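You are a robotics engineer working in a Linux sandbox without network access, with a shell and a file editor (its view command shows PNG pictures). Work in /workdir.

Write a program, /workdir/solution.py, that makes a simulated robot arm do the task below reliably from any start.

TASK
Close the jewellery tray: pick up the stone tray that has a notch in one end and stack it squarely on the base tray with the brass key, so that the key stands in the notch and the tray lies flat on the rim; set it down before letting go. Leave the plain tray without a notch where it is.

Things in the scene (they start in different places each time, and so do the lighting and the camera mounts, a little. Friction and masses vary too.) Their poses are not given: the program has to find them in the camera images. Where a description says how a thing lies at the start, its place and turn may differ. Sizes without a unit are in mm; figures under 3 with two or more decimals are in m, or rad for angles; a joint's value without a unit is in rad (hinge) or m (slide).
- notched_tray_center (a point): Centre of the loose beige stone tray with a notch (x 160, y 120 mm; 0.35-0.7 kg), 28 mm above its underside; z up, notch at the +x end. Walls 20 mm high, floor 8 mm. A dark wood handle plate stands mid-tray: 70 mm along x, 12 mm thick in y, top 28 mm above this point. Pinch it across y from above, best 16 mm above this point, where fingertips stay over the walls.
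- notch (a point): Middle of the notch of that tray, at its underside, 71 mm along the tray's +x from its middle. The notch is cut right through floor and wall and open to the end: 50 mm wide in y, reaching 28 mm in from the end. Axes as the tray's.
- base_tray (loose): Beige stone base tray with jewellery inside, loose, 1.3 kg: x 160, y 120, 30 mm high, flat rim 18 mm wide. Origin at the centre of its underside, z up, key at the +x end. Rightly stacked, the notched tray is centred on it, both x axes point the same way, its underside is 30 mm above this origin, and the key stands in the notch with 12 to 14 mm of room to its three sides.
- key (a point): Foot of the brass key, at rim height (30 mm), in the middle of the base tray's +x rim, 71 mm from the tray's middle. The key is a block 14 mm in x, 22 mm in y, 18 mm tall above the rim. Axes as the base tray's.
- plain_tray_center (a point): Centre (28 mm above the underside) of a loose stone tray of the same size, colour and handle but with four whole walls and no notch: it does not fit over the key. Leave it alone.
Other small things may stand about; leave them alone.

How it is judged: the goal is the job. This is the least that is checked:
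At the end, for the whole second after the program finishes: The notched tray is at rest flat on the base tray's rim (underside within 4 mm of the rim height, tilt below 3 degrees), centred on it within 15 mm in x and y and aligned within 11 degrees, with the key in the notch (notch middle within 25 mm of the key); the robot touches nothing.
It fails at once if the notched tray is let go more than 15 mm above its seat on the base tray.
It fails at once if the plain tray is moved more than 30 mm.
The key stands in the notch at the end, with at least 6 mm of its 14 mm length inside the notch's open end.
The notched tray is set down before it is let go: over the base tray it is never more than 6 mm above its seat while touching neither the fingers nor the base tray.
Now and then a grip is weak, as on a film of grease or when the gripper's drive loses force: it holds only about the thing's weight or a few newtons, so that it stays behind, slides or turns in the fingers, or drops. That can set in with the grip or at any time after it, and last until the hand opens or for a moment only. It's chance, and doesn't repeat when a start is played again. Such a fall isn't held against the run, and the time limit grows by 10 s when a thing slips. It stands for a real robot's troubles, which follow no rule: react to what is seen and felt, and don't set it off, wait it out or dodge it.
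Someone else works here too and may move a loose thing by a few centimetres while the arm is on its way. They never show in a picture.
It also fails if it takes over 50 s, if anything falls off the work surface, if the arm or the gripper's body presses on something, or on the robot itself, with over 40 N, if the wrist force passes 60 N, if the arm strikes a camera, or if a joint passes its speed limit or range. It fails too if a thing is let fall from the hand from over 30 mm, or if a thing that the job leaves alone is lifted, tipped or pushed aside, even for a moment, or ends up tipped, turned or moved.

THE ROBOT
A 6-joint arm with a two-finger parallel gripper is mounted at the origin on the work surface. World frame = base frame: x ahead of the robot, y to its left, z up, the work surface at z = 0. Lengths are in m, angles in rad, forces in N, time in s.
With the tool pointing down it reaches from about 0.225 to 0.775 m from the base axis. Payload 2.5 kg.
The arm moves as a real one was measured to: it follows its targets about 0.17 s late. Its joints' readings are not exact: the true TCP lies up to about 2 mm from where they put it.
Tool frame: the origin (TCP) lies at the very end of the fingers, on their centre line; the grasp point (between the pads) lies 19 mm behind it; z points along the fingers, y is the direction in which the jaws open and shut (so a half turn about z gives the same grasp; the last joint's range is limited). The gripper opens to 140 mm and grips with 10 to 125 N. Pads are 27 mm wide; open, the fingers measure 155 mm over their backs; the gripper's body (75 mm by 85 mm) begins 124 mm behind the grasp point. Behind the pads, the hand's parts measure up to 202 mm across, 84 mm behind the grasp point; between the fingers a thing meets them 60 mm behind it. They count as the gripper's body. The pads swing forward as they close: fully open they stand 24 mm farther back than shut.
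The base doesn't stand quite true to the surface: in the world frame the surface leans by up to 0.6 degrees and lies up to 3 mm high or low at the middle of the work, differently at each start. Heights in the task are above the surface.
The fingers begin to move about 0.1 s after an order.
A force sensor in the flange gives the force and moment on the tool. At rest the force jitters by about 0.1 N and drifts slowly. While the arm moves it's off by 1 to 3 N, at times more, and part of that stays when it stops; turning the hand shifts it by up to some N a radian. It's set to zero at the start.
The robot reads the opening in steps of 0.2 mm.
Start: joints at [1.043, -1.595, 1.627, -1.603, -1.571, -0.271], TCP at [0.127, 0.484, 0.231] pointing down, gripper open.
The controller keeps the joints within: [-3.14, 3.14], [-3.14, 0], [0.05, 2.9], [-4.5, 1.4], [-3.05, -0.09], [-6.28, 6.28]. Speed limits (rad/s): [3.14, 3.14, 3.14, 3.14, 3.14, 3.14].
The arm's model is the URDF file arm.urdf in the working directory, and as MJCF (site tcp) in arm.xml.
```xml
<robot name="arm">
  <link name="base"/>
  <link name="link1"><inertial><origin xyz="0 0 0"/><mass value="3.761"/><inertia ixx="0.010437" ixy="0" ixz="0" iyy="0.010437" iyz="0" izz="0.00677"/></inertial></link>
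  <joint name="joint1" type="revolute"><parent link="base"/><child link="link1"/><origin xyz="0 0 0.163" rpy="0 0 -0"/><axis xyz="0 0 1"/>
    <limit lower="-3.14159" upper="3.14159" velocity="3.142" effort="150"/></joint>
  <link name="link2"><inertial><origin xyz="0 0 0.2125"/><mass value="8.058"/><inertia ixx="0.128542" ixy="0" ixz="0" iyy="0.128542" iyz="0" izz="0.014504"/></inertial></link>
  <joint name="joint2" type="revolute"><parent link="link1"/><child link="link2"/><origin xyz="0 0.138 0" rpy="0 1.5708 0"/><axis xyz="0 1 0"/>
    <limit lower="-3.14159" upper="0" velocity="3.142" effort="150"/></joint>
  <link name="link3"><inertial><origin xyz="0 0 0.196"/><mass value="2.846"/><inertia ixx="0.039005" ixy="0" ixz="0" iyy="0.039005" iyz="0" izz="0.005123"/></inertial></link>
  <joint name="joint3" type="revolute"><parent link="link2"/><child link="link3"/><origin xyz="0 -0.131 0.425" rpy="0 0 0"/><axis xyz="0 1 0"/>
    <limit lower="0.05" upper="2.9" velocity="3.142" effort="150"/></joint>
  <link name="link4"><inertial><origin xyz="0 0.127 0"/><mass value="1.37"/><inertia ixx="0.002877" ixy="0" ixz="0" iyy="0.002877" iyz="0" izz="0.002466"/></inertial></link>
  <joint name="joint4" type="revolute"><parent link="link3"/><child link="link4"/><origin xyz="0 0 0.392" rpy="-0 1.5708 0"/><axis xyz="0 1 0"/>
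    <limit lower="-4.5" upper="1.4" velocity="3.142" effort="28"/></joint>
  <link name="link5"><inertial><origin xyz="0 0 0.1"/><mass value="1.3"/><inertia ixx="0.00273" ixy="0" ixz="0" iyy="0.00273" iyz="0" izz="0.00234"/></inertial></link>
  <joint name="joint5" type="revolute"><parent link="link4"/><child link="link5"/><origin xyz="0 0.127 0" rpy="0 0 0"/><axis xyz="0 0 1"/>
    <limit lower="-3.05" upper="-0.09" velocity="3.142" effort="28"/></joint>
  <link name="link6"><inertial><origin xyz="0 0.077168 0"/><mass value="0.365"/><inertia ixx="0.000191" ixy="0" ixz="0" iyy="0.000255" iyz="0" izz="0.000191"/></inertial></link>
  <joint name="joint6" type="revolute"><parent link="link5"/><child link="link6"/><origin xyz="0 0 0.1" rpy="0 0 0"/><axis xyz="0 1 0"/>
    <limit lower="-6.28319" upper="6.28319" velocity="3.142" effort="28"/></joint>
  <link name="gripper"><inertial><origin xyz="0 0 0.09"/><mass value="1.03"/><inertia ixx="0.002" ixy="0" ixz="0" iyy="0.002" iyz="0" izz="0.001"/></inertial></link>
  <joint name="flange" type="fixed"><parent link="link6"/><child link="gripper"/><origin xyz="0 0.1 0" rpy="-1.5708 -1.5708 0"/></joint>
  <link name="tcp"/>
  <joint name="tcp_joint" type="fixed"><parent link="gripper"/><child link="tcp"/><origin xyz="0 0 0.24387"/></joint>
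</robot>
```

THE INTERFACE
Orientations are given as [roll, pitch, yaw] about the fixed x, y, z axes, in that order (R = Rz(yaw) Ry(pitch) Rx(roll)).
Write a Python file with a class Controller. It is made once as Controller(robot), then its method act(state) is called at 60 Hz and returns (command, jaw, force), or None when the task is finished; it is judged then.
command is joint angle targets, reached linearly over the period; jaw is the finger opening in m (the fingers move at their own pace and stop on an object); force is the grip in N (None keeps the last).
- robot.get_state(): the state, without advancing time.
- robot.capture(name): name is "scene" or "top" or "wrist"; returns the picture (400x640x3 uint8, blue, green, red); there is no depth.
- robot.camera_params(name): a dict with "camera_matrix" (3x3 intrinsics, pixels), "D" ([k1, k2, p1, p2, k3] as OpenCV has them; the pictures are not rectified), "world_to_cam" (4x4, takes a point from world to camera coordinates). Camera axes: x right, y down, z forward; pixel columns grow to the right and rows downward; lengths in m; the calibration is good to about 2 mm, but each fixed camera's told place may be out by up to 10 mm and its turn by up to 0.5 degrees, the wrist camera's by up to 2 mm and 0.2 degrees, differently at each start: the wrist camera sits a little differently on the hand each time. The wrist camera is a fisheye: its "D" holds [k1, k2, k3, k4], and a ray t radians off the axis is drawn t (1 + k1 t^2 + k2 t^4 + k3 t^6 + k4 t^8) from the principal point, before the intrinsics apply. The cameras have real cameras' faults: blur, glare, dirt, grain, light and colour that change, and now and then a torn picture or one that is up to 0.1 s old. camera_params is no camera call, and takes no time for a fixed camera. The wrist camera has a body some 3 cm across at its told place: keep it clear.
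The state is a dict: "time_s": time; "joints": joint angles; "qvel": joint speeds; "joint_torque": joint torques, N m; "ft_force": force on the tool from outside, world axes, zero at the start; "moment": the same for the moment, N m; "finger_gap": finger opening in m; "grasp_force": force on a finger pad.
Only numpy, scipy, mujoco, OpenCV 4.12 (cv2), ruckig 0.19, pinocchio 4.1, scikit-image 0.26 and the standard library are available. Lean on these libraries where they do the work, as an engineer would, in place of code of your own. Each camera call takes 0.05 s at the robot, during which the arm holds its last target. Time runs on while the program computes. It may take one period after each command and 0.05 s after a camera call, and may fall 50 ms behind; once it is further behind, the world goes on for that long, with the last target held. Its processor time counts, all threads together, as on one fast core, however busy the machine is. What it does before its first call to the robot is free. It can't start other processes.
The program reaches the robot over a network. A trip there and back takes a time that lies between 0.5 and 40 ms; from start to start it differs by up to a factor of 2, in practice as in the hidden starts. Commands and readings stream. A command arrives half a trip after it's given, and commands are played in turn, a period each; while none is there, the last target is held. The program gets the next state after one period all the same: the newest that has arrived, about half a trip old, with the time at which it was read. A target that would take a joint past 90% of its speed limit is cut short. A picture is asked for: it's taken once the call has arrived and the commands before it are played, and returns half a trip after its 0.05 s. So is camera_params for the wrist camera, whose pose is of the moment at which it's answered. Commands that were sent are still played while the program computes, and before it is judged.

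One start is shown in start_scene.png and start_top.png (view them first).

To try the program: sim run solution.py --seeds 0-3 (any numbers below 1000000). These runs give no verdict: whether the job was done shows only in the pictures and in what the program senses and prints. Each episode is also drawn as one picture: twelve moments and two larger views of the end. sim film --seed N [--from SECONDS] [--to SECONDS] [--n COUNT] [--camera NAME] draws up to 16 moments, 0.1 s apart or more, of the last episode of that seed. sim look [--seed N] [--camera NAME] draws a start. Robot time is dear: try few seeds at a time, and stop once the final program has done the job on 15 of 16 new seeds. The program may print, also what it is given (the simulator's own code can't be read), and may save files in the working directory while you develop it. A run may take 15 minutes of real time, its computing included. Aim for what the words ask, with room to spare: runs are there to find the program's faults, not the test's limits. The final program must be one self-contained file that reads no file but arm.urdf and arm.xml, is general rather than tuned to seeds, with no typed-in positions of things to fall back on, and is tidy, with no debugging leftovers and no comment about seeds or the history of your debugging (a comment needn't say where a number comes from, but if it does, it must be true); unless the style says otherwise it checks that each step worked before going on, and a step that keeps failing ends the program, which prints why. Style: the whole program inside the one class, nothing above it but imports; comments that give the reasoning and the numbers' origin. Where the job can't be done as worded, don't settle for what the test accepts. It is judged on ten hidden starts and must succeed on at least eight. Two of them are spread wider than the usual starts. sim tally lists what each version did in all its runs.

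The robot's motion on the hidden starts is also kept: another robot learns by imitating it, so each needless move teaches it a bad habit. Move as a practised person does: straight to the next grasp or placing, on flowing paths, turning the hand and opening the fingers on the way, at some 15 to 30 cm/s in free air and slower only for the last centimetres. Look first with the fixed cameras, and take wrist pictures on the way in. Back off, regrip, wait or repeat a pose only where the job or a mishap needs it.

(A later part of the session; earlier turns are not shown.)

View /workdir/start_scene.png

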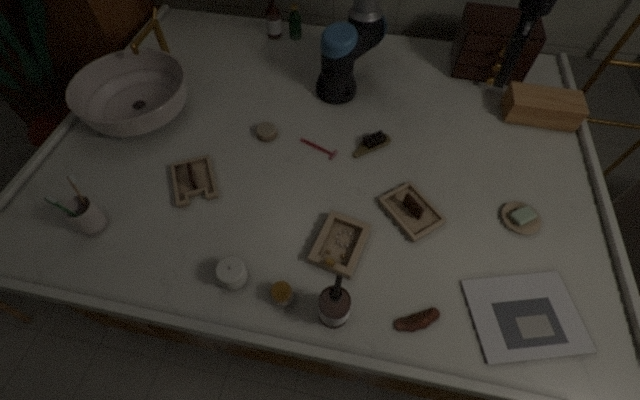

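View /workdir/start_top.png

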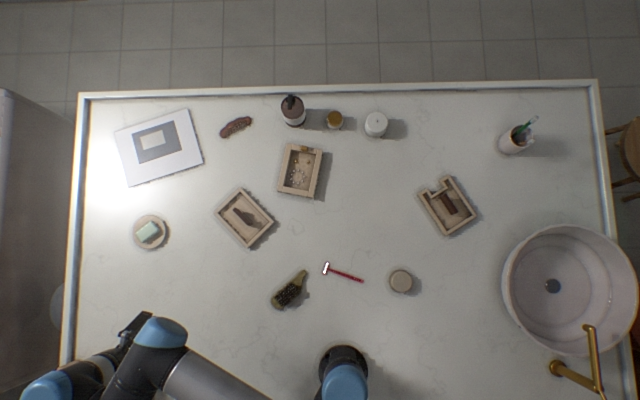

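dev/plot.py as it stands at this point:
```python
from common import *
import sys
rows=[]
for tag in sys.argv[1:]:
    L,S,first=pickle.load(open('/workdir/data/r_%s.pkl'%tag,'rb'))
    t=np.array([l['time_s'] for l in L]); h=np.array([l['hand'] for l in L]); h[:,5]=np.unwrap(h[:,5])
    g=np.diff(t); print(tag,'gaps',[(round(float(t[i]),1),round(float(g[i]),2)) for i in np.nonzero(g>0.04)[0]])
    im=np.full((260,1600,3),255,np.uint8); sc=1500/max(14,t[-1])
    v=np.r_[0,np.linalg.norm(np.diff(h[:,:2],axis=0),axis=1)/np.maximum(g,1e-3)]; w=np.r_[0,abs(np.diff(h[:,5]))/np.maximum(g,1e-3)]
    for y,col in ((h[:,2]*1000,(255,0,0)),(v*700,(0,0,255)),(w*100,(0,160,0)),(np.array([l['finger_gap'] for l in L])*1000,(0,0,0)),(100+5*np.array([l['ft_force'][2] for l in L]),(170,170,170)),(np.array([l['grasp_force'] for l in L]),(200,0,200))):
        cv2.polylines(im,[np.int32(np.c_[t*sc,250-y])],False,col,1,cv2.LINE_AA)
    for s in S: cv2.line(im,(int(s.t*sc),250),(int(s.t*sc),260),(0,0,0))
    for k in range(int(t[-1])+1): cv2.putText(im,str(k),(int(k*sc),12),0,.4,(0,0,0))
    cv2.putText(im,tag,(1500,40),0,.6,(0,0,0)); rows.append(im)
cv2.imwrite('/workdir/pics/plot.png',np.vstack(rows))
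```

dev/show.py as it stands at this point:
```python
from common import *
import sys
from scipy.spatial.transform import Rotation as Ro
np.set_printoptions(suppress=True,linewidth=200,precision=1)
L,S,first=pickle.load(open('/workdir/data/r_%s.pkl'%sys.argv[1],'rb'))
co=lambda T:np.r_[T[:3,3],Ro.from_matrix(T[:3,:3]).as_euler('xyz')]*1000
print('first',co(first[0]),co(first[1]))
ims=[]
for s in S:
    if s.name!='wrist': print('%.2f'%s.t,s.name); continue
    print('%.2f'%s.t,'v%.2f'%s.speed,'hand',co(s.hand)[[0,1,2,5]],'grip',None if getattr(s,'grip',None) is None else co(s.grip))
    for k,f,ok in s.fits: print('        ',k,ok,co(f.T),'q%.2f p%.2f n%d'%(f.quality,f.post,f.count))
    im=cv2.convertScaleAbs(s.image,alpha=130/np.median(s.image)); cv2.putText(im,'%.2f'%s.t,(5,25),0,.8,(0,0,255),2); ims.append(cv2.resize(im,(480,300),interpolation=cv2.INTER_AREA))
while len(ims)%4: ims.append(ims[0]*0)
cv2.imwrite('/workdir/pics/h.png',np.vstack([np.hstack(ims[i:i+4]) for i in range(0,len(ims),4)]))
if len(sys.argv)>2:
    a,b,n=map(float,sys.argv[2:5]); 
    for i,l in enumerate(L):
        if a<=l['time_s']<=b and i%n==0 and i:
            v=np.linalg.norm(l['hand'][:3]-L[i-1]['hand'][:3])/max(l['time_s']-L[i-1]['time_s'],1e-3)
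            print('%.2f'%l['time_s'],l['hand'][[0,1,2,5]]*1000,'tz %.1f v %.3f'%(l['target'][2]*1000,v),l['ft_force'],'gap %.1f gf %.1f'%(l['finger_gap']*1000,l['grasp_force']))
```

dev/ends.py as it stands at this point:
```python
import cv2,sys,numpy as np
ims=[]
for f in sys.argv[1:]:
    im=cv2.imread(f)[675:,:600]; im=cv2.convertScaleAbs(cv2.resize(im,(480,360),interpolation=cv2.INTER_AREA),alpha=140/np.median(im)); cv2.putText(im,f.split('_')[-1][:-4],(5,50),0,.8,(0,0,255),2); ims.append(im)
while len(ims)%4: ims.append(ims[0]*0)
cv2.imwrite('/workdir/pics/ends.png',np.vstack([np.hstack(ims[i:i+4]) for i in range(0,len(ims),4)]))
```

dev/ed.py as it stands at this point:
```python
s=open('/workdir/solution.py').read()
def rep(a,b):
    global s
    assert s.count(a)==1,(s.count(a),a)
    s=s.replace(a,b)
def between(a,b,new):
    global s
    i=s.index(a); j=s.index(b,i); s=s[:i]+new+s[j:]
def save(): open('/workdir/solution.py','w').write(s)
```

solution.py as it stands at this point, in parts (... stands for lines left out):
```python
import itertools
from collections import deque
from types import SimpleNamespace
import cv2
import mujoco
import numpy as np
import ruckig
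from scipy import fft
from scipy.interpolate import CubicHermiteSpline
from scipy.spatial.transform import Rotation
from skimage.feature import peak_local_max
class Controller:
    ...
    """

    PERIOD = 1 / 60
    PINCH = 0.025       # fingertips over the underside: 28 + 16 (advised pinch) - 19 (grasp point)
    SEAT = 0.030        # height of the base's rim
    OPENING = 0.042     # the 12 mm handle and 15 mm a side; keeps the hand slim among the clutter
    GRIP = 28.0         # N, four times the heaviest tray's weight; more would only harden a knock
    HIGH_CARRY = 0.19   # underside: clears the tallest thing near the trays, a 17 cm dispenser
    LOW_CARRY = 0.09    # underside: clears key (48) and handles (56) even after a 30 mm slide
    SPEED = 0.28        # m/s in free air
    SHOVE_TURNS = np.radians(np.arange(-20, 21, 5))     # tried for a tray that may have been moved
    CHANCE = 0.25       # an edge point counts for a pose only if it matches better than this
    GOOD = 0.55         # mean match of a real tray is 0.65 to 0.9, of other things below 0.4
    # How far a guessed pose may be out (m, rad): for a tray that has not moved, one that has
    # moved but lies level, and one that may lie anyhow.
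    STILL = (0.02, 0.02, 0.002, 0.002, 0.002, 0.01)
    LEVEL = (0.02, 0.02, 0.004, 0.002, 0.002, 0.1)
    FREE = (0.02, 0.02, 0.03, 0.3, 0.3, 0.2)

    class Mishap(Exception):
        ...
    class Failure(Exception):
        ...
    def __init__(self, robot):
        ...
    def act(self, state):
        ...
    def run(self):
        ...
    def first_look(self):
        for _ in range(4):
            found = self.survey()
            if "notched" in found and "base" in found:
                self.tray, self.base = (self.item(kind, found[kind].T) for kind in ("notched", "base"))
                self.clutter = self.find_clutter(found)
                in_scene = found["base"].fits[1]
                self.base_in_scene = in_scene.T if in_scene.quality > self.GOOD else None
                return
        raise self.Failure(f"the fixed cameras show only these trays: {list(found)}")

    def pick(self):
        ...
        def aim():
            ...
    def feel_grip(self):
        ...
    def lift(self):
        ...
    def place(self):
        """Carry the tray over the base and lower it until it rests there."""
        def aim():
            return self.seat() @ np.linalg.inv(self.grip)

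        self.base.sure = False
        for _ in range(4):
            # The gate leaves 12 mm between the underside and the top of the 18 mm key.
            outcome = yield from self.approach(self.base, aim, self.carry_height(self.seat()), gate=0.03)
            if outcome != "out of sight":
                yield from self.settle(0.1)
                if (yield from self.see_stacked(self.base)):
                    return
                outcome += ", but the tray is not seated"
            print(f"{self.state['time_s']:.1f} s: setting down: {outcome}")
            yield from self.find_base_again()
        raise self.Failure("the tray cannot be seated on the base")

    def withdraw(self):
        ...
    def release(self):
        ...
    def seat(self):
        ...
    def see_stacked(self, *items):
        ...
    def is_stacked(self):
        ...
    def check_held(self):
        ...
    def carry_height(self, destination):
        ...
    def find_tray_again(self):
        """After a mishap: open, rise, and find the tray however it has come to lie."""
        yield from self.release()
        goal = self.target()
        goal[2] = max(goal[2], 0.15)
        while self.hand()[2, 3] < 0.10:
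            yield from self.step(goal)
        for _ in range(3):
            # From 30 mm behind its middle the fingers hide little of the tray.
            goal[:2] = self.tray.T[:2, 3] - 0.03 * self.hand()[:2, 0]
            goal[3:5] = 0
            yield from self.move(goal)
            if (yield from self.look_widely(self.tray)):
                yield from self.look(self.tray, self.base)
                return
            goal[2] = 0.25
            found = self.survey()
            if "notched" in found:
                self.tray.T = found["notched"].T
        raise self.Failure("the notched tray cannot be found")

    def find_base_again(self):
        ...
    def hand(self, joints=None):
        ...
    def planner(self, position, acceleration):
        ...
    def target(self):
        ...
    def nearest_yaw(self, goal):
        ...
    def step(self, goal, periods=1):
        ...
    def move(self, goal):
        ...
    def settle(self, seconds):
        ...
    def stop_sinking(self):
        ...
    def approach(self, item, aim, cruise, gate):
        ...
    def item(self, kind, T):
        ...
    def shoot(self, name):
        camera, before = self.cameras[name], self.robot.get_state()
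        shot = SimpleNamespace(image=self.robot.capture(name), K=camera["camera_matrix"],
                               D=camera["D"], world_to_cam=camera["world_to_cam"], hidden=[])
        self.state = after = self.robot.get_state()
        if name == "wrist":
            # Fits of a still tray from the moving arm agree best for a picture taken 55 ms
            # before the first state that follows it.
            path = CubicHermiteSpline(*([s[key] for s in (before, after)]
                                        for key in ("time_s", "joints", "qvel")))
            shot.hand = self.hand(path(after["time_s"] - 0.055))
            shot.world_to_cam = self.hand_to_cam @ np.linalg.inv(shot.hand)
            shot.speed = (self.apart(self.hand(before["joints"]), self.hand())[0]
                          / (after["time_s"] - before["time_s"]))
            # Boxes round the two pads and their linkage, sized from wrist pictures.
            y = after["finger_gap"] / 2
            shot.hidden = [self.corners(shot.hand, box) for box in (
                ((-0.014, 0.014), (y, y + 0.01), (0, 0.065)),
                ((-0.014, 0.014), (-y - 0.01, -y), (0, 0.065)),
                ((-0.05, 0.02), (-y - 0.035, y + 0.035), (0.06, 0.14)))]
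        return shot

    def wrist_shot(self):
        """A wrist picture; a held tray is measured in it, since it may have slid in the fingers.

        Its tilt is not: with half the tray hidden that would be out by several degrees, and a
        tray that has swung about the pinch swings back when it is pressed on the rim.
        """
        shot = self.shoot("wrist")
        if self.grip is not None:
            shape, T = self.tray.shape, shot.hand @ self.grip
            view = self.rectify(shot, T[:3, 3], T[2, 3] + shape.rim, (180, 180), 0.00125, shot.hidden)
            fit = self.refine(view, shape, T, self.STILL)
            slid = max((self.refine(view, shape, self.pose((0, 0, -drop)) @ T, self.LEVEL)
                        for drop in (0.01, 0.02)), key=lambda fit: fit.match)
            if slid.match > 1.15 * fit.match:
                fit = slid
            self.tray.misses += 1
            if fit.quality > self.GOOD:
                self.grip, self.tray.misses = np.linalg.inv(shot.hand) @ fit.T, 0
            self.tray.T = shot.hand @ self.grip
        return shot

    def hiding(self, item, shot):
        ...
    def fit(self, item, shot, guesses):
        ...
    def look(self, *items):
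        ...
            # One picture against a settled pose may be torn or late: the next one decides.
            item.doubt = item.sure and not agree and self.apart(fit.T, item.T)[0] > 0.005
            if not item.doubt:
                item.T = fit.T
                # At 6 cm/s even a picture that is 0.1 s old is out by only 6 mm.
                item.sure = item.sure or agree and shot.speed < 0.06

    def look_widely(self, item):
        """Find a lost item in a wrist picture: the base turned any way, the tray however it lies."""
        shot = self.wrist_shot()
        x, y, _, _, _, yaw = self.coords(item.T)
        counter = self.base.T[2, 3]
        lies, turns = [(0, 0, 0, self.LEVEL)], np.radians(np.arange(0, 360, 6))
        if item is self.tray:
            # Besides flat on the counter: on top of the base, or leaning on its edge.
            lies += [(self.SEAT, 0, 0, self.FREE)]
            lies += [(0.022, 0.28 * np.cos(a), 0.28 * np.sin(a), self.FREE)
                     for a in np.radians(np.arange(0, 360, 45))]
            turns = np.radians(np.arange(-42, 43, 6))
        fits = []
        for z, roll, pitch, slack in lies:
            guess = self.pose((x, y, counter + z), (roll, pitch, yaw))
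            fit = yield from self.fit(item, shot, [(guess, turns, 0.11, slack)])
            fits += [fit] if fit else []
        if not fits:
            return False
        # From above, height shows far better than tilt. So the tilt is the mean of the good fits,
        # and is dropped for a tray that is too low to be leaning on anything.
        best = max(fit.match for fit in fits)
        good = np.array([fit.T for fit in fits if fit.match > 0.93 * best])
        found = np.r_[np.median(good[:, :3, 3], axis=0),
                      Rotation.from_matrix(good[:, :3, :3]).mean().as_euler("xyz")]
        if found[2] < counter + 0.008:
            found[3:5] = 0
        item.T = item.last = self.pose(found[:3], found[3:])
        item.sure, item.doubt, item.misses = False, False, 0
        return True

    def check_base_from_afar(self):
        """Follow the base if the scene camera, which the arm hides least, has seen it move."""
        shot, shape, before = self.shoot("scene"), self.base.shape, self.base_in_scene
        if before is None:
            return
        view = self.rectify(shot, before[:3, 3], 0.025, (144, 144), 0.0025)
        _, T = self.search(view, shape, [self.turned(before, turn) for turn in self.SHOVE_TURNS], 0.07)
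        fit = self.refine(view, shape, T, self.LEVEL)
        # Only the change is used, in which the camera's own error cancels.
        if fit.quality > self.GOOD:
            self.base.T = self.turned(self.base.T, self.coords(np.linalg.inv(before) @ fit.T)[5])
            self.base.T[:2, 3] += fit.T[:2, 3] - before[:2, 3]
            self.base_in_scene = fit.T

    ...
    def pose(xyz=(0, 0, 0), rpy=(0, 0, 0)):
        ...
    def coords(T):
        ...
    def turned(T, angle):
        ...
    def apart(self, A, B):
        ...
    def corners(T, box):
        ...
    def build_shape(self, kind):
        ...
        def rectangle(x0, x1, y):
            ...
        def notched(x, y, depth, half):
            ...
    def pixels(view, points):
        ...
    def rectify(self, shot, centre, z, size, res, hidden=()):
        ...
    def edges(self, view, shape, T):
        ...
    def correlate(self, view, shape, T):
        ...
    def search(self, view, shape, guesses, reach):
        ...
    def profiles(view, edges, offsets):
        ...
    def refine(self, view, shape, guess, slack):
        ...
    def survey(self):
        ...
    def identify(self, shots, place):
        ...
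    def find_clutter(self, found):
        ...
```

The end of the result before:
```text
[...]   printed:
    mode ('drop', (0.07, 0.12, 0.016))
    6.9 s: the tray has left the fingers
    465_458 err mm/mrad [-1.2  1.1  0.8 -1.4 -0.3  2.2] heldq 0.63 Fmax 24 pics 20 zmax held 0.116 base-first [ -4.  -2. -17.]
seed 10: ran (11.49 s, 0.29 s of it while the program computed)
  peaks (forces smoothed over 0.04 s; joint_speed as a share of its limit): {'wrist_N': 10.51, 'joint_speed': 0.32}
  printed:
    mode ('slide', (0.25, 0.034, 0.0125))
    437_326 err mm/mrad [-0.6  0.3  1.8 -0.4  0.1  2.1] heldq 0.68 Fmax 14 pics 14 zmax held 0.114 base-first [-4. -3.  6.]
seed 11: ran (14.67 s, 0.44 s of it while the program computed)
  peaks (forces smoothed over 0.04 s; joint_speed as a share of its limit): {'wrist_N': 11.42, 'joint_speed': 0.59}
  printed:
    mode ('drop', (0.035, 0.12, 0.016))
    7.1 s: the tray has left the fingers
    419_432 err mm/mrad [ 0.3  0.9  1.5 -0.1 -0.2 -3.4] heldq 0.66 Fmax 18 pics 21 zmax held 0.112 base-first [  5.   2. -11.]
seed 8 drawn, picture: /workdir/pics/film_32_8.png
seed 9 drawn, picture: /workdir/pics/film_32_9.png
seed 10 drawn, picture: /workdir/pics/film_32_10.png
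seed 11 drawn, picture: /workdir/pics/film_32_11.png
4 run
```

```bash
cd /workdir/dev; python3 plot.py 483_266 465_458 437_326 419_432; python3 show.py 437_326 | tail -16;  python3 show.py 419_432 | tail -38;python3 show.py 483_266 | tail -36; cp ../pics/h.png ../pics/h2.png; python3 show.py 465_458 | tail -36; python3 ends.py ../pics/film_32_*; cd ..; sim film --seed 9 --from 6.5 --to 11.5 --n 12
```

View /workdir/pics/plot.png

View /workdir/pics/h.png

View /workdir/pics/ends.png

```text
483_266 gaps [(0.0, 0.58), (1.9, 0.08), (2.3, 0.07), (2.6, 0.08), (2.9, 0.08), (3.2, 0.07), (3.7, 0.07), (5.2, 0.08), (5.7, 0.08), (7.1, 0.08), (7.2, 0.07), (7.3, 0.07), (7.6, 0.07), (7.8, 0.08), (8.2, 0.08), (8.5, 0.07), (9.4, 0.08), (9.8, 0.08), (10.1, 0.08), (10.9, 0.07), (12.1, 0.08)]
465_458 gaps [(0.0, 0.6), (2.3, 0.08), (2.8, 0.08), (3.1, 0.08), (3.4, 0.08), (3.9, 0.08), (6.3, 0.08), (6.7, 0.08), (6.8, 0.08), (8.1, 0.08), (8.2, 0.07), (8.5, 0.08), (8.7, 0.08), (9.0, 0.08), (9.3, 0.08), (10.3, 0.08), (10.6, 0.08), (10.9, 0.08), (11.8, 0.08), (12.9, 0.08)]
437_326 gaps [(0.0, 0.43), (3.4, 0.08), (3.8, 0.08), (4.1, 0.08), (4.4, 0.08), (4.9, 0.08), (7.0, 0.08), (7.4, 0.08), (7.6, 0.07), (7.8, 0.08), (8.1, 0.08), (8.9, 0.07), (10.0, 0.08)]
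419_432 gaps [(0.0, 0.58), (2.3, 0.07), (2.8, 0.07), (3.0, 0.08), (3.3, 0.08), (3.8, 0.08), (6.4, 0.08), (6.9, 0.08), (7.1, 0.08), (8.2, 0.07), (8.6, 0.08), (8.9, 0.08), (9.2, 0.08), (9.5, 0.08), (10.5, 0.08), (10.9, 0.08), (11.2, 0.08), (11.5, 0.08), (12.1, 0.08), (13.2, 0.08)]
4.93 scene
7.07 v0.30 hand [585.9 -59.9 114.1 911.8] grip [  0.8   1.4 -30.6   0.2   0.5  -0.7]
         base True [ 648.7   62.4   -0.4    0.1    0.1 1506.8] q0.86 p0.00 n118
7.47 v0.19 hand [ 633.7   33.1  114.  1367.1] grip [  0.7   1.3 -33.    0.1   0.6   0.4]
         base True [ 648.5   59.4    0.     0.1    0.1 1509.5] q0.80 p0.94 n86
7.64 v0.06 hand [ 645.6   55.1  108.6 1474.7] grip [  0.5   1.4 -34.1   0.1   0.6  -0.2]
         base True [ 647.9   56.7   -0.     0.1    0.1 1509. ] q0.85 p0.92 n41
7.83 v0.01 hand [ 648.9   59.9   95.8 1503.2] grip [  0.5   1.6 -34.6   0.1   0.6  -1.8]
         base True [ 648.3   56.4   -0.1    0.1    0.  1508.3] q0.90 p0.95 n40
8.12 v0.01 hand [ 649.4   57.2   93.5 1509.5] grip [  0.4   1.6 -34.7   0.1   0.6  -2.4]
         base True [ 648.    56.7   -0.2    0.1   -0.  1507.8] q0.91 p0.94 n40
9.00 v0.00 hand [ 649.7   56.1   65.4 1510.1] grip [  0.6   2.1 -34.3   0.1   0.6  -2.3]
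         base True [ 648.1   57.1   -0.2    0.1   -0.  1507.2] q0.93 p0.94 n37
10.05 v0.00 hand [ 649.9   56.2  135.5 1510.2] grip None
         tray True [ 647.3   57.4   31.6   -0.3    0.1 1508.8] q0.72 p0.30 n217
         base True [ 647.6   58.    -0.2    0.1    0.  1506.7] q0.91 p0.94 n37
6.45 v0.16 hand [ 476.4  194.9  111.7 1808.5] grip [ -0.4  -0.5 -26.7  -0.3  -0.2   0.9]
         base False [525.8  88.8  -2.7   0.1   0.  726.4] q0.37 p0.60 n83
6.94 v0.15 hand [ 492.   121.3  111.5 1110. ] grip [ -0.   -0.9 -26.8  -0.3  -0.2   2. ]
         base False [505.4  95.4  -3.3   0.1   0.  964. ] q0.50 p0.00 n62
7.12 v0.06 hand [497.9 101.4 103.8 988.8] grip [ -1.   -2.6 -64.1  -0.4  -0.1 -22. ]
8.29 v0.04 hand [482.2  88.  149.4 949. ] grip None
         tray True [493.1  98.3  13.4   0.2  -0.1 961.4] q0.65 p0.66 n254
         tray True [494.7  98.5  27.3   6.6  -2.2 957.7] q0.71 p0.55 n248
         tray True [492.4  99.9  30.  239.3  11.6 966.8] q0.66 p0.58 n225
         tray True [492.2  98.5  27.9 186.4  55.7 973.5] q0.67 p0.62 n226
         tray True [494.   97.6  26.9   6.9  34.1 958. ] q0.69 p0.54 n236
         tray True [494.5  97.6  26.   -8.4  31.3 956.8] q0.68 p0.45 n236
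         tray True [ 503.3  101.4    8.7 -162.  -301.5 1001.7] q0.66 p0.81 n313
         tray True [ 498.3  101.2   21.8  -34.8 -197.2  959.3] q0.68 p0.33 n261
         tray True [ 495.9  100.    25.     2.6 -112.5  953.4] q0.70 p0.50 n266
         tray True [493.2  99.5  26.  163.4 -38.2 963.1] q0.67 p0.60 n238
8.69 v0.00 hand [478.   86.5 150.  949. ] grip None
         tray True [ 497.6  100.1   23.7  -48.6 -139.3  966.2] q0.69 p0.29 n265
         base True [505.9  96.7  -2.8   0.    0.1 951.6] q0.80 p0.96 n70
8.93 v0.00 hand [477.9  86.5 150.  949. ] grip None
         tray True [ 497.5   99.4   22.9  -48.5 -139.3  965.2] q0.64 p0.32 n264
9.28 v0.04 hand [482.8  89.4 133.6 953.1] grip None
         tray True [ 497.5  100.3   22.1  -48.2 -139.3  964.5] q0.73 p0.35 n249
9.57 v0.03 hand [492.4  95.9  99.5 961.4] grip None
         tray True [ 497.6  100.3   22.3  -48.1 -139.3  965.6] q0.68 p0.21 n201
10.56 v0.00 hand [494.   98.2  53.9 965.4] grip [ -0.6  -0.8 -25.1   0.6   0.1   2.1]
         base True [505.5  95.6  -2.6   0.    0.1 950.6] q0.90 p0.93 n45
10.93 v0.02 hand [496.2  97.8 104.2 962.9] grip [ -1.7  -0.4 -26.5   0.5   0.3   1.5]
         base True [506.5  96.7  -2.7   0.    0.1 951.7] q0.88 p0.96 n37
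11.22 v0.03 hand [502.3  97.5  93.6 954.3] grip [ -1.6  -0.5 -26.9   0.5   0.4   2.7]
         base True [506.3  96.   -2.7   0.    0.1 951.9] q0.81 p0.93 n40
11.53 v0.00 hand [506.6  98.1  74.4 949.7] grip [ -1.7  -0.6 -27.    0.5   0.5   3.7]
         base True [505.9  97.   -2.7   0.    0.1 951.5] q0.92 p0.93 n39
12.14 v0.00 hand [506.5  98.7  56.7 947.8] grip [ -0.5  -1.4 -26.4   0.5   0.4   6.4]
         base True [505.9  96.7  -2.8   0.    0.1 951.5] q0.92 p0.93 n37
13.22 v0.00 hand [506.9  98.7 133.  947.8] grip None
         tray True [505.7  97.3  28.6  -0.1  -0.1 948.5] q0.71 p0.06 n218
         base True [506.3  96.5  -2.9   0.    0.1 951.9] q0.90 p0.90 n36
         tray True [ 483.2  285.9    0.7    0.2   -0.1 -157.9] q0.79 p0.31 n209
3.72 scene
5.30 v0.30 hand [ 540.6  150.2  115.3 -137.7] grip [  0.    1.  -26.3  -0.1   0.5  -2.8]
         base True [ 596.5   -5.5    1.    -0.1   -0.1 -127.1] q0.75 p0.91 n280
5.78 v0.20 hand [ 583.    28.3  115.1 -126.5] grip [  1.5  -3.7 -59.8  -0.1   0.6  -1. ]
7.16 v0.04 hand [ 549.4   55.5  150.1 -124.4] grip None
         tray True [ 581.8   20.3   18.6    0.1   -0.1 -120.3] q0.68 p0.96 n274
         tray True [ 582.2   20.2   25.4   -0.1  -26.4 -124.8] q0.72 p0.97 n272
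         tray True [ 581.7   22.1   27.7  147.2    2.6 -116.7] q0.64 p0.65 n264
         tray True [ 580.7   21.1   24.    16.6   51.4 -122. ] q0.69 p0.95 n271
         tray True [ 581.1   20.8   25.     8.4   32.  -124.2] q0.70 p0.96 n271
         tray True [ 580.5   17.6   35.6 -272.1   21.2 -132.2] q0.72 p0.68 n296
         tray True [ 581.3   17.2   34.6 -274.6  -17.1 -128.7] q0.73 p0.72 n298
         tray True [ 582.8   19.9   24.    -7.8  -63.3 -122.5] q0.73 p0.96 n285
         tray True [ 582.9   20.1   24.8   -0.5  -69.3 -121.5] q0.73 p0.97 n282
         tray True [ 582.5   20.3   23.9    7.6  -46.8 -122.1] q0.71 p0.97 n273
7.65 v0.00 hand [ 546.6   58.9  150.  -124.8] grip None
         tray True [ 582.1   18.6   25.7  -90.8  -33.5 -126. ] q0.70 p0.66 n276
         base True [ 596.3   -5.1    0.6   -0.1   -0.1 -118.8] q0.79 p0.92 n100
7.88 v0.00 hand [ 546.6   58.8  150.  -124.8] grip None
         tray True [ 582.1   18.7   26.   -90.7  -33.5 -127.1] q0.69 p0.64 n276
8.25 v0.16 hand [ 560.8   43.7  139.6 -125.3] grip None
         tray True [ 583.    17.9   26.   -90.5  -33.5 -126.7] q0.70 p0.76 n262
8.54 v0.03 hand [ 580.2   22.8  104.4 -126.9] grip None
         tray True [ 582.5   19.5   26.2  -90.4  -33.5 -127. ] q0.68 p0.71 n207
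9.43 v0.00 hand [ 581.4   22.    58.1 -127. ] grip [  0.4   1.7 -24.8   0.5   0.2  -0.3]
         base True [ 596.8   -5.6   -0.    -0.1   -0.1 -120. ] q0.81 p0.94 n99
9.84 v0.10 hand [ 586.2   13.4  110.8 -124.3] grip [  0.4   1.5 -24.5   0.5   0.2  -0.5]
         base True [ 597.4   -5.6   -0.1   -0.1   -0.1 -120.8] q0.77 p0.95 n63
10.14 v0.02 hand [ 595.2   -5.6   89.8 -121.3] grip [  0.3   1.5 -24.4   0.4   0.2  -0.9]
         base True [ 597.7   -4.5   -0.    -0.1   -0.1 -121. ] q0.71 p0.94 n40
11.00 v0.00 hand [ 597.3   -6.    52.4 -120.1] grip [  1.1   1.2 -23.9   0.5   0.2  -0.1]
         base True [ 597.9   -4.5   -0.1   -0.    -0.1 -121.3] q0.93 p0.95 n37
12.12 v0.00 hand [ 597.6   -6.1  135.7 -120.1] grip None
         tray True [ 597.6   -4.8   28.     0.    -0.5 -121.1] q0.78 p0.53 n217
         base True [ 597.8   -2.8    0.1   -0.1   -0.2 -121.6] q0.93 p0.94 n37
6.36 v0.28 hand [513.   89.3 115.5 334. ] grip [ -0.4  -0.4 -27.1  -0.5  -0.1  -0.4]
         base True [535.9 -42.9   0.5   0.1  -0.1 973.4] q0.79 p0.93 n229
6.73 v0.20 hand [528.5  -6.2 115.3 818.5] grip [ -0.   -0.6 -26.8  -0.4  -0.1  -0.9]
         base True [537.2 -41.5   0.2   0.1  -0.1 969.8] q0.74 p0.96 n79
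6.92 v0.07 hand [532.1 -33.  107.7 950.5] grip [  4.   -5.3 -44.3  -0.5  -0.   -0.1]
8.15 v0.04 hand [514.1 -25.7 149.8 972.4] grip None
         tray True [530.6 -29.5  15.    0.   -0.1 957.3] q0.59 p0.69 n241
         tray True [531.2 -30.6  32.3  -1.5  22.6 953.5] q0.69 p0.73 n234
         tray True [529.5 -29.8  31.8 129.8  50.4 957. ] q0.65 p0.69 n216
         tray True [529.1 -31.5  35.6 101.6 206.  963.8] q0.68 p0.85 n216
         tray True [530.1 -32.3  36.2   7.4 224.1 959.8] q0.68 p0.85 n223
         tray True [530.8 -31.8  32.6 -18.  132.3 949.4] q0.67 p0.72 n225
         tray True [ 534.4  -29.2   22.9  -50.4 -111.7  968.4] q0.64 p0.75 n256
         tray True [532.8 -29.3  27.7 -23.1 -49.9 954.1] q0.68 p0.72 n252
         tray True [532.1 -29.   29.7   3.7 -41.5 946.2] q0.70 p0.76 n233
         tray True [530.6 -28.9  30.2 110.  -13.1 953. ] q0.67 p0.70 n230
8.60 v0.00 hand [510.6 -23.4 150.  972.3] grip None
         tray True [531.6 -29.6  29.7   7.7   4.8 950.9] q0.73 p0.76 n234
         base True [537.9 -44.1   0.3   0.1  -0.1 972.2] q0.78 p0.90 n46
8.80 v0.00 hand [510.5 -23.3 150.  972.3] grip None
         tray True [531.6 -29.6  29.7   7.7   4.8 949.1] q0.74 p0.76 n234
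9.10 v0.08 hand [517.8 -25.2 140.6 966. ] grip None
         tray True [531.2 -29.6  30.4   7.7   4.8 946.5] q0.72 p0.70 n223
9.40 v0.01 hand [530.9 -29.3 103.8 950.2] grip None
         tray True [531.6 -29.5  30.9   7.7   4.8 945.4] q0.64 p0.67 n210
10.37 v0.00 hand [531.1 -29.3  62.4 945.4] grip [ -0.1  -0.9 -24.8   0.1   0.1  -0.3]
         base True [538.4 -44.4   0.3   0.1  -0.  975.3] q0.72 p0.91 n70
10.67 v0.06 hand [534.  -35.5 104.  956.3] grip [ -0.   -0.6 -25.4   0.1   0.1  -2.1]
         base True [537.9 -44.7   0.2   0.1  -0.  975.6] q0.86 p0.94 n41
10.97 v0.01 hand [537.7 -43.6  98.7 975.6] grip [  0.1  -0.6 -25.2   0.1   0.   -3.4]
         base True [538.  -44.1   0.2   0.1  -0.  975. ] q0.85 p0.86 n41
11.82 v0.00 hand [537.8 -44.   56.2 978.4] grip [ -0.2  -0.3 -25.2   0.1   0.1  -2.8]
         base True [537.5 -44.7  -0.    0.1   0.  974.8] q0.92 p0.94 n37
12.95 v0.00 hand [537.8 -43.9 136.  978.5] grip None
         tray True [537.9 -43.9  30.8  -1.3  -0.3 976.9] q0.82 p0.73 n223
         base True [539.5 -43.5  -0.    0.1   0.  974.6] q0.81 p0.80 n37
picture: /workdir/pics/part_0_9.png
```

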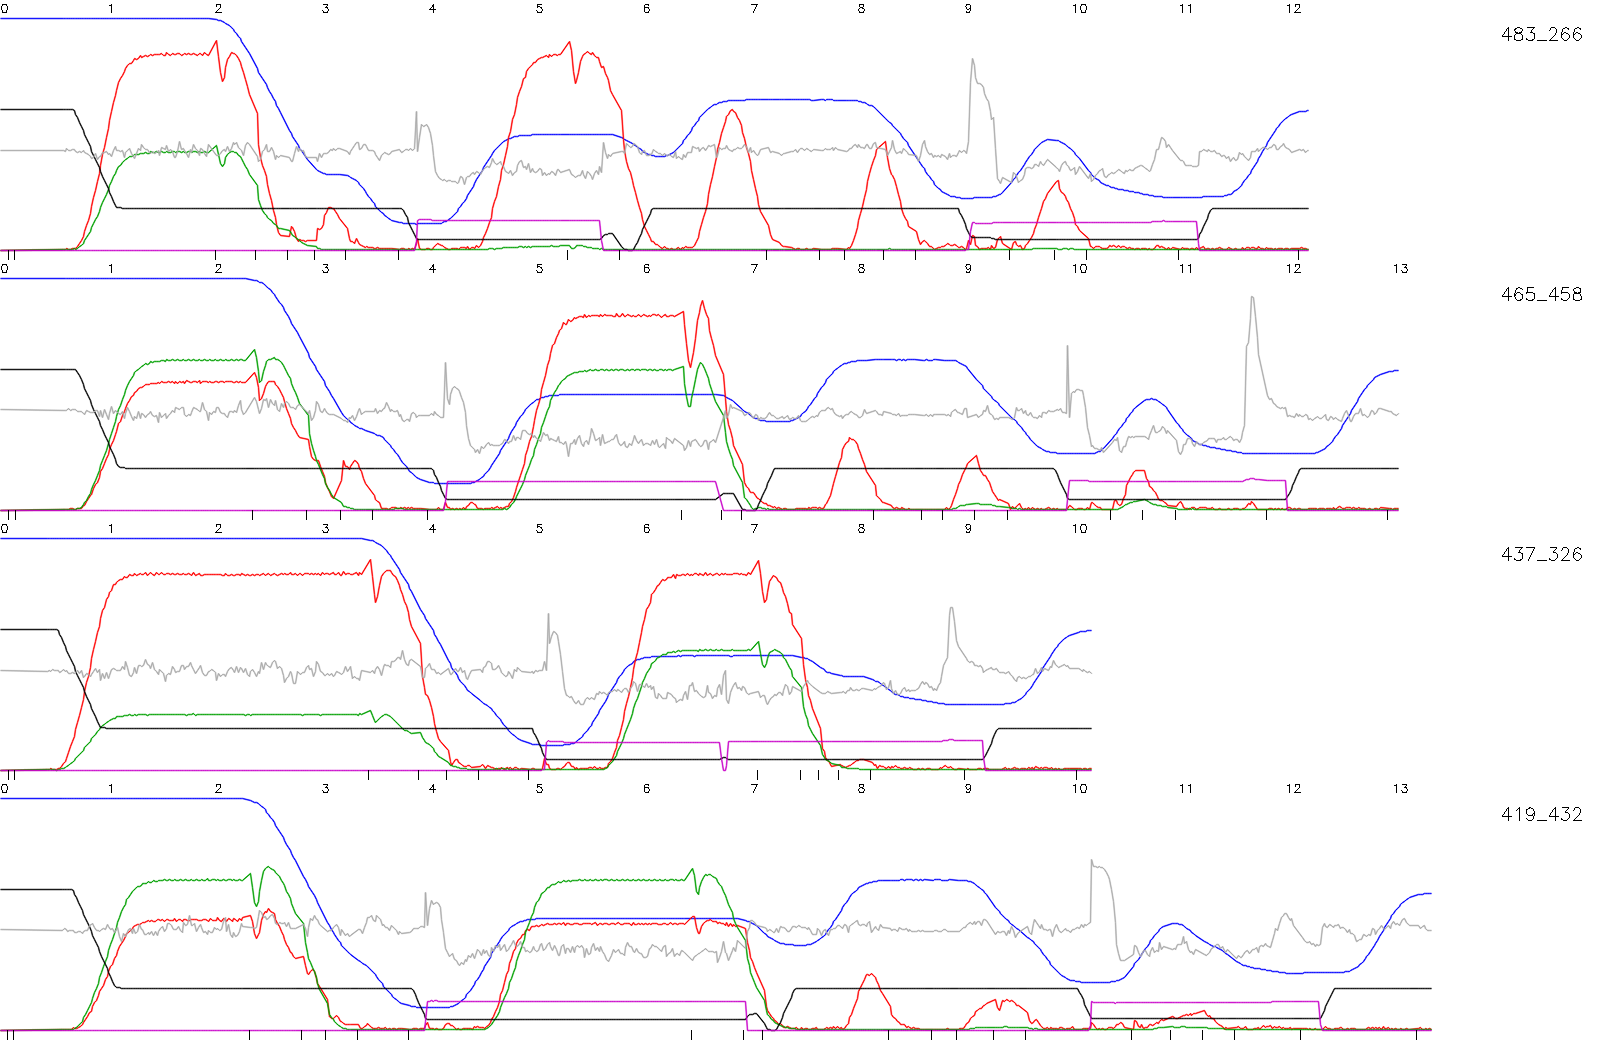

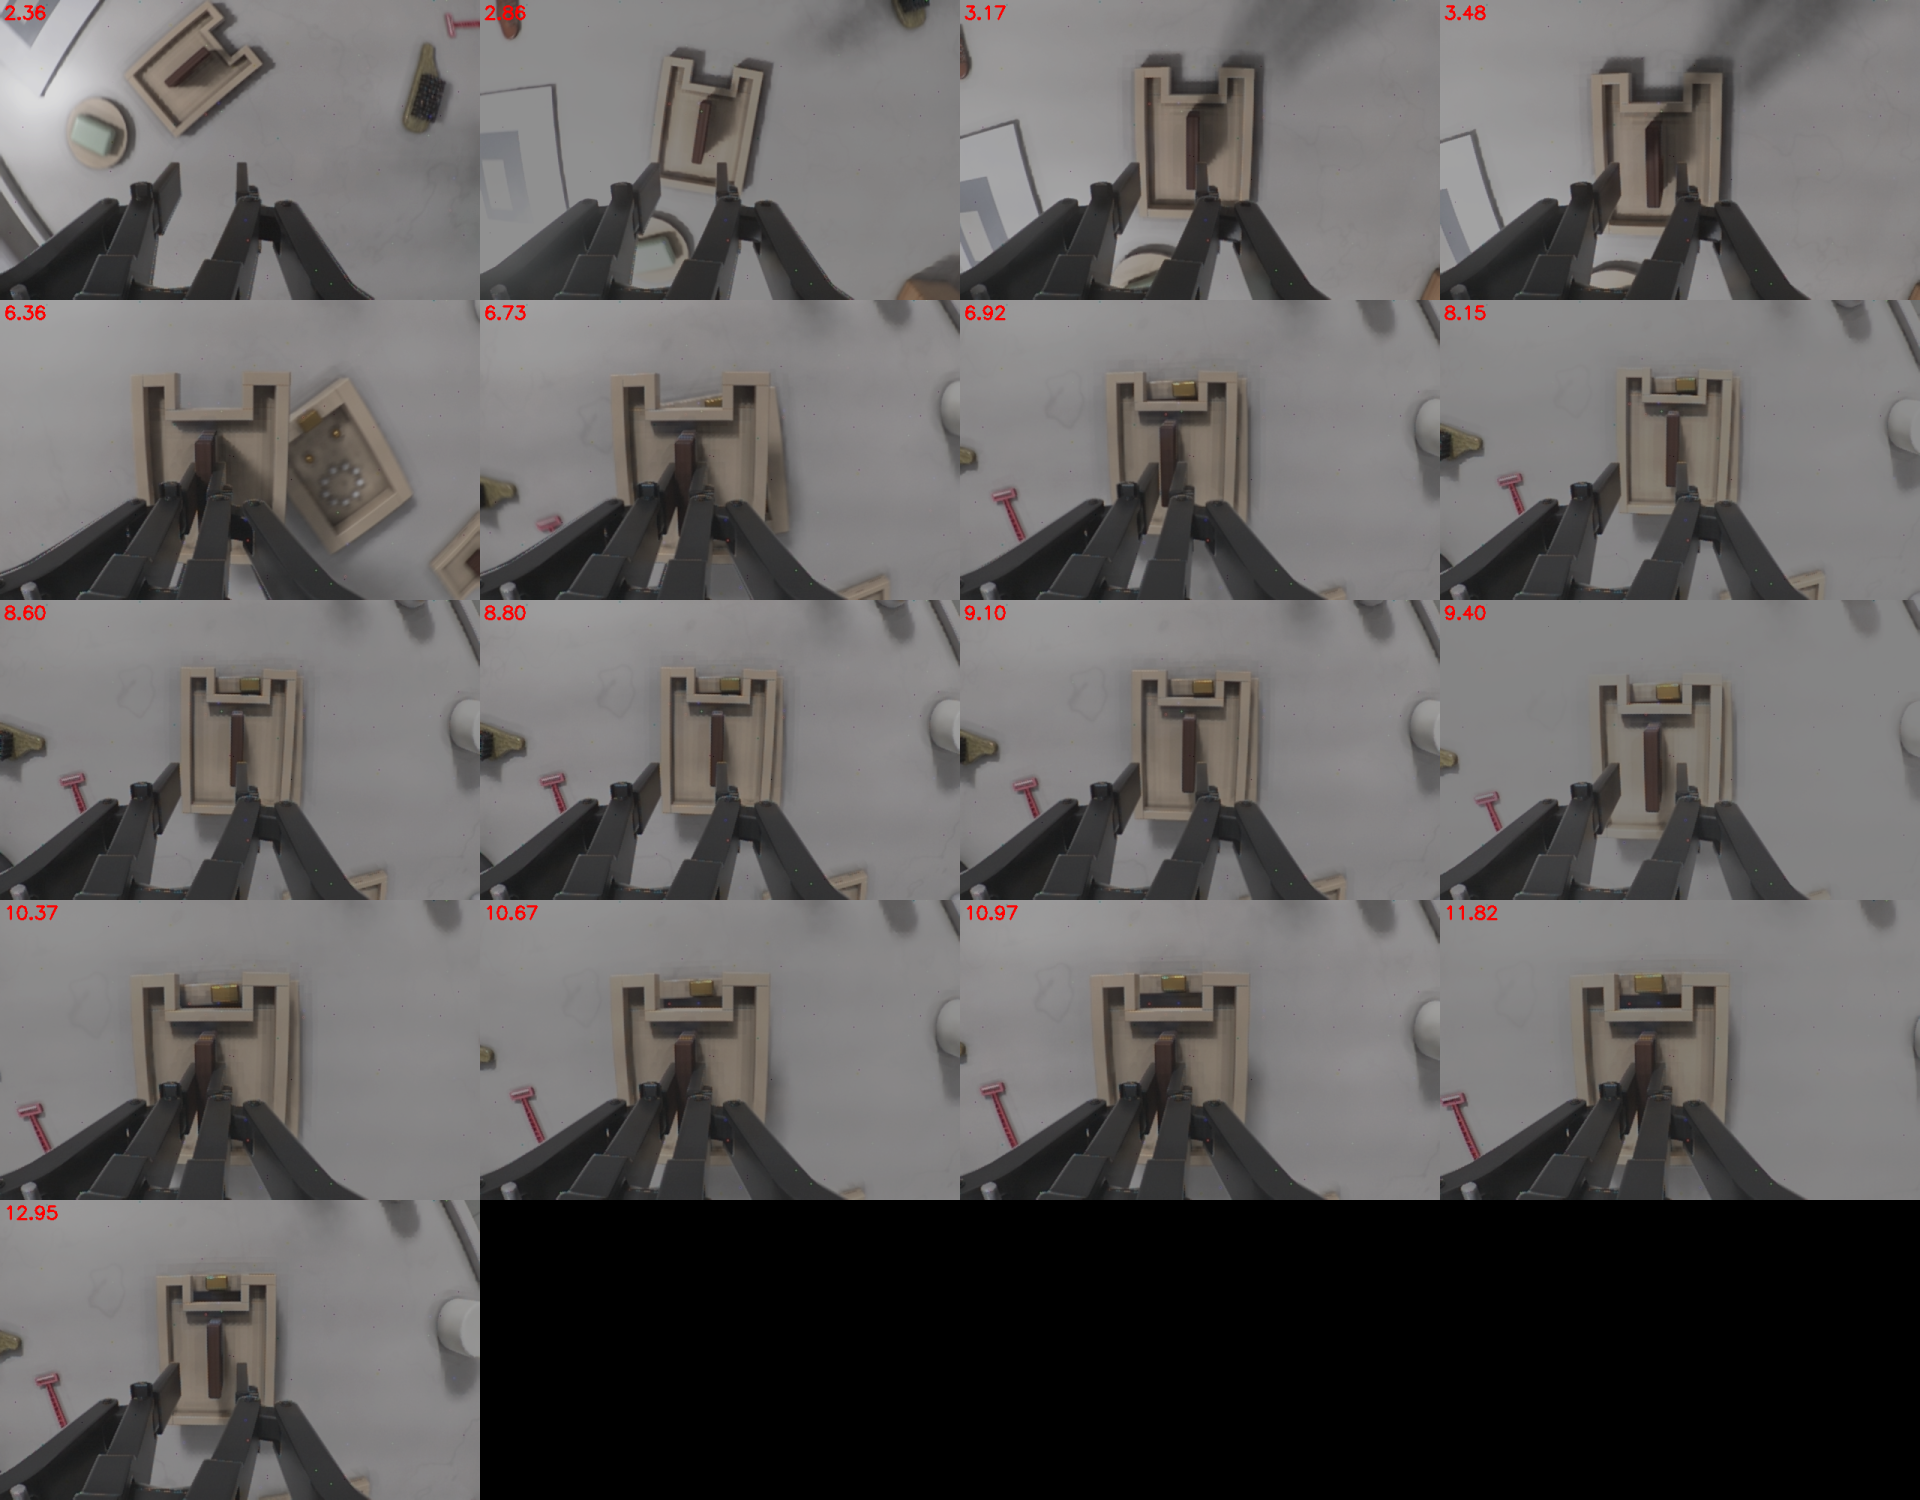

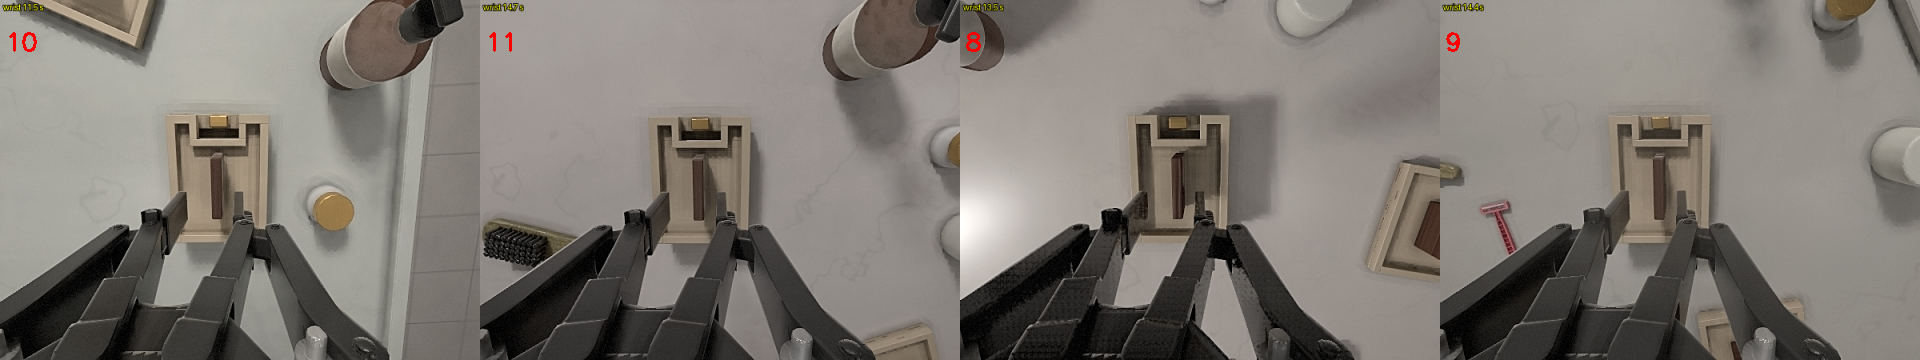

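```bash
cd /workdir/dev; python3 - <<'E'
from ed import *
between("    def look_widely","    def check_base_from_afar",'''    def look_widely(self, item):
        """Find a lost item in a wrist picture: the base turned any way, the tray however it lies."""
        shot = self.wrist_shot()
        x, y, _, _, _, yaw = self.coords(item.T)
        lies, turns = [(0, 0, 0)], np.radians(np.arange(0, 360, 6))
        if item is self.tray:
            # Besides flat on the counter: flat on the base, or leaning on its edge by some 16 degrees.
            lies += [(self.SEAT, 0, 0)]
            lies += [(0.022, 0.28 * np.cos(a), 0.28 * np.sin(a)) for a in np.arange(8) * np.pi / 4]
            turns = np.radians(np.arange(-42, 43, 6))
        fits = []
        for z, roll, pitch in lies:
            guess = self.pose((x, y, self.base.T[2, 3] + z), (roll, pitch, yaw))
            flat = roll == pitch == 0
            fit = yield from self.fit(item, shot, [(guess, turns, 0.11, self.LEVEL if flat else self.FREE)])
            if fit:
                # Tilt shows poorly from above, so a leaning pose has to fit clearly better.
                fits.append((fit.quality + 0.04 * flat, fit.T))
        if fits:
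            item.T = item.last = max(fits, key=lambda entry: entry[0])[1]
            item.sure, item.doubt, item.misses = False, False, 0
        return bool(fits)

''')
rep("fit = self.refine(view, shape, T, self.STILL)","fit = self.refine(view, shape, T, self.LEVEL)")
rep('''however it has come to lie."""
''','''however it has come to lie."""
        if self.target()[2] < self.hand()[2, 3]:
            yield from self.stop_sinking()
''')
rep("""        for _ in range(4):
            found = self.survey()
            if "notched" in found and "base" in found:
""","""        for attempt in range(4):
            found = self.survey()
            # Finding the plain tray as well shows that the two look-alikes were told apart.
            if "notched" in found and "base" in found and ("plain" in found or attempt > 1):
""")
rep("""            # Fits of a still tray from the moving arm agree best for a picture taken 55 ms
            # before the first state that follows it.
""","""            # The picture dates from the start of the call's 50 ms, or a few ms before, going by
            # fits of a still tray from the moving arm.
""")
rep("# mean match of a real tray is 0.65 to 0.9, of other things below 0.4","# a real tray's mean match is mostly 0.65 to 0.9, other things' below 0.4")
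rep("clears the tallest thing near the trays, a 17 cm dispenser","clears the tallest thing near the trays, a dispenser of some 17 cm")
save()
E
cat > inj2.py <<'E'

_W=Controller
class Controller(_W):
    def place(s):
        if not hasattr(s,'done'):
            s.done=1; x,y,z=MODES[s.tag[:2]+s.tag[3:6]]
            g=s.coords(s.seat()@s.pose((x,y,z))@np.linalg.inv(s.grip)); g[5]=s.nearest_yaw(g); up=g.copy(); up[2]=.115
            yield from s.move(up); yield from s.move(g); yield from s.settle(.2)
            s.tray.T=s.hand()@s.grip
            raise s.Mishap('test: left leaning')
        yield from super().place()
E
cd ..; (cat solution.py dev/wrap.py dev/inj2.py; echo "MODES={'48_26':(-.01,.08,.006),'46_45':(-.11,0.0,.006),'41_43':(0.0,-.035,.024)}") > dev/fault.py; sim run dev/fault.py --seeds 8,9,11
```

```text
seed 8: ran (13.55 s, 0.5 s of it while the program computed)
  peaks (forces smoothed over 0.04 s; joint_speed as a share of its limit): {'wrist_N': 13.33, 'joint_speed': 0.19}; upsets: ['notched_tray was moved 16 mm at 2.5 s']
  printed:
    4.4 s: the tray has left the fingers
    483_266 err mm/mrad [ 0.2 -1.4 -3.8 -0.2 -1.6 -1.6] heldq 0.67 Fmax 18 pics 20 zmax held 0.115 base-first [-8.  7. -9.]
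seed 9: ran (28.96 s, 0.5 s of it while the program computed)
  peaks (forces smoothed over 0.04 s; joint_speed as a share of its limit): {'wrist_N': 23.99, 'joint_speed': 0.57}; upsets: ['notched_tray was moved 22 mm at 2.7 s']
  printed:
    7.9 s: test: left leaning
    14.8 s: the tray does not lie in its seat
    17.6 s: the tray has left the fingers
    22.7 s: setting down: arrived, but the tray is not seated
    465_458 err mm/mrad [ 0.5 -0.2 -9.7  0.2 -0.   1.5] heldq 0.66 Fmax 26 pics 46 zmax held 0.142 base-first [-4. -4.  2.]
seed 11: ran (21.36 s, 0.37 s of it while the program computed)
  peaks (forces smoothed over 0.04 s; joint_speed as a share of its limit): {'wrist_N': 8.08, 'joint_speed': 0.59}
  printed:
    7.7 s: test: left leaning
    12.4 s: the tray has left the fingers
    419_432 err mm/mrad [ 0.1 -0.5  0.1 -0.4 -0.5 -1.2] heldq 0.63 Fmax 18 pics 27 zmax held 0.211 base-first [  4.   3. -11.]
seed 8 drawn, picture: /workdir/pics/film_35_8.png
seed 9 drawn, picture: /workdir/pics/film_35_9.png
seed 11 drawn, picture: /workdir/pics/film_35_11.png
3 run
```

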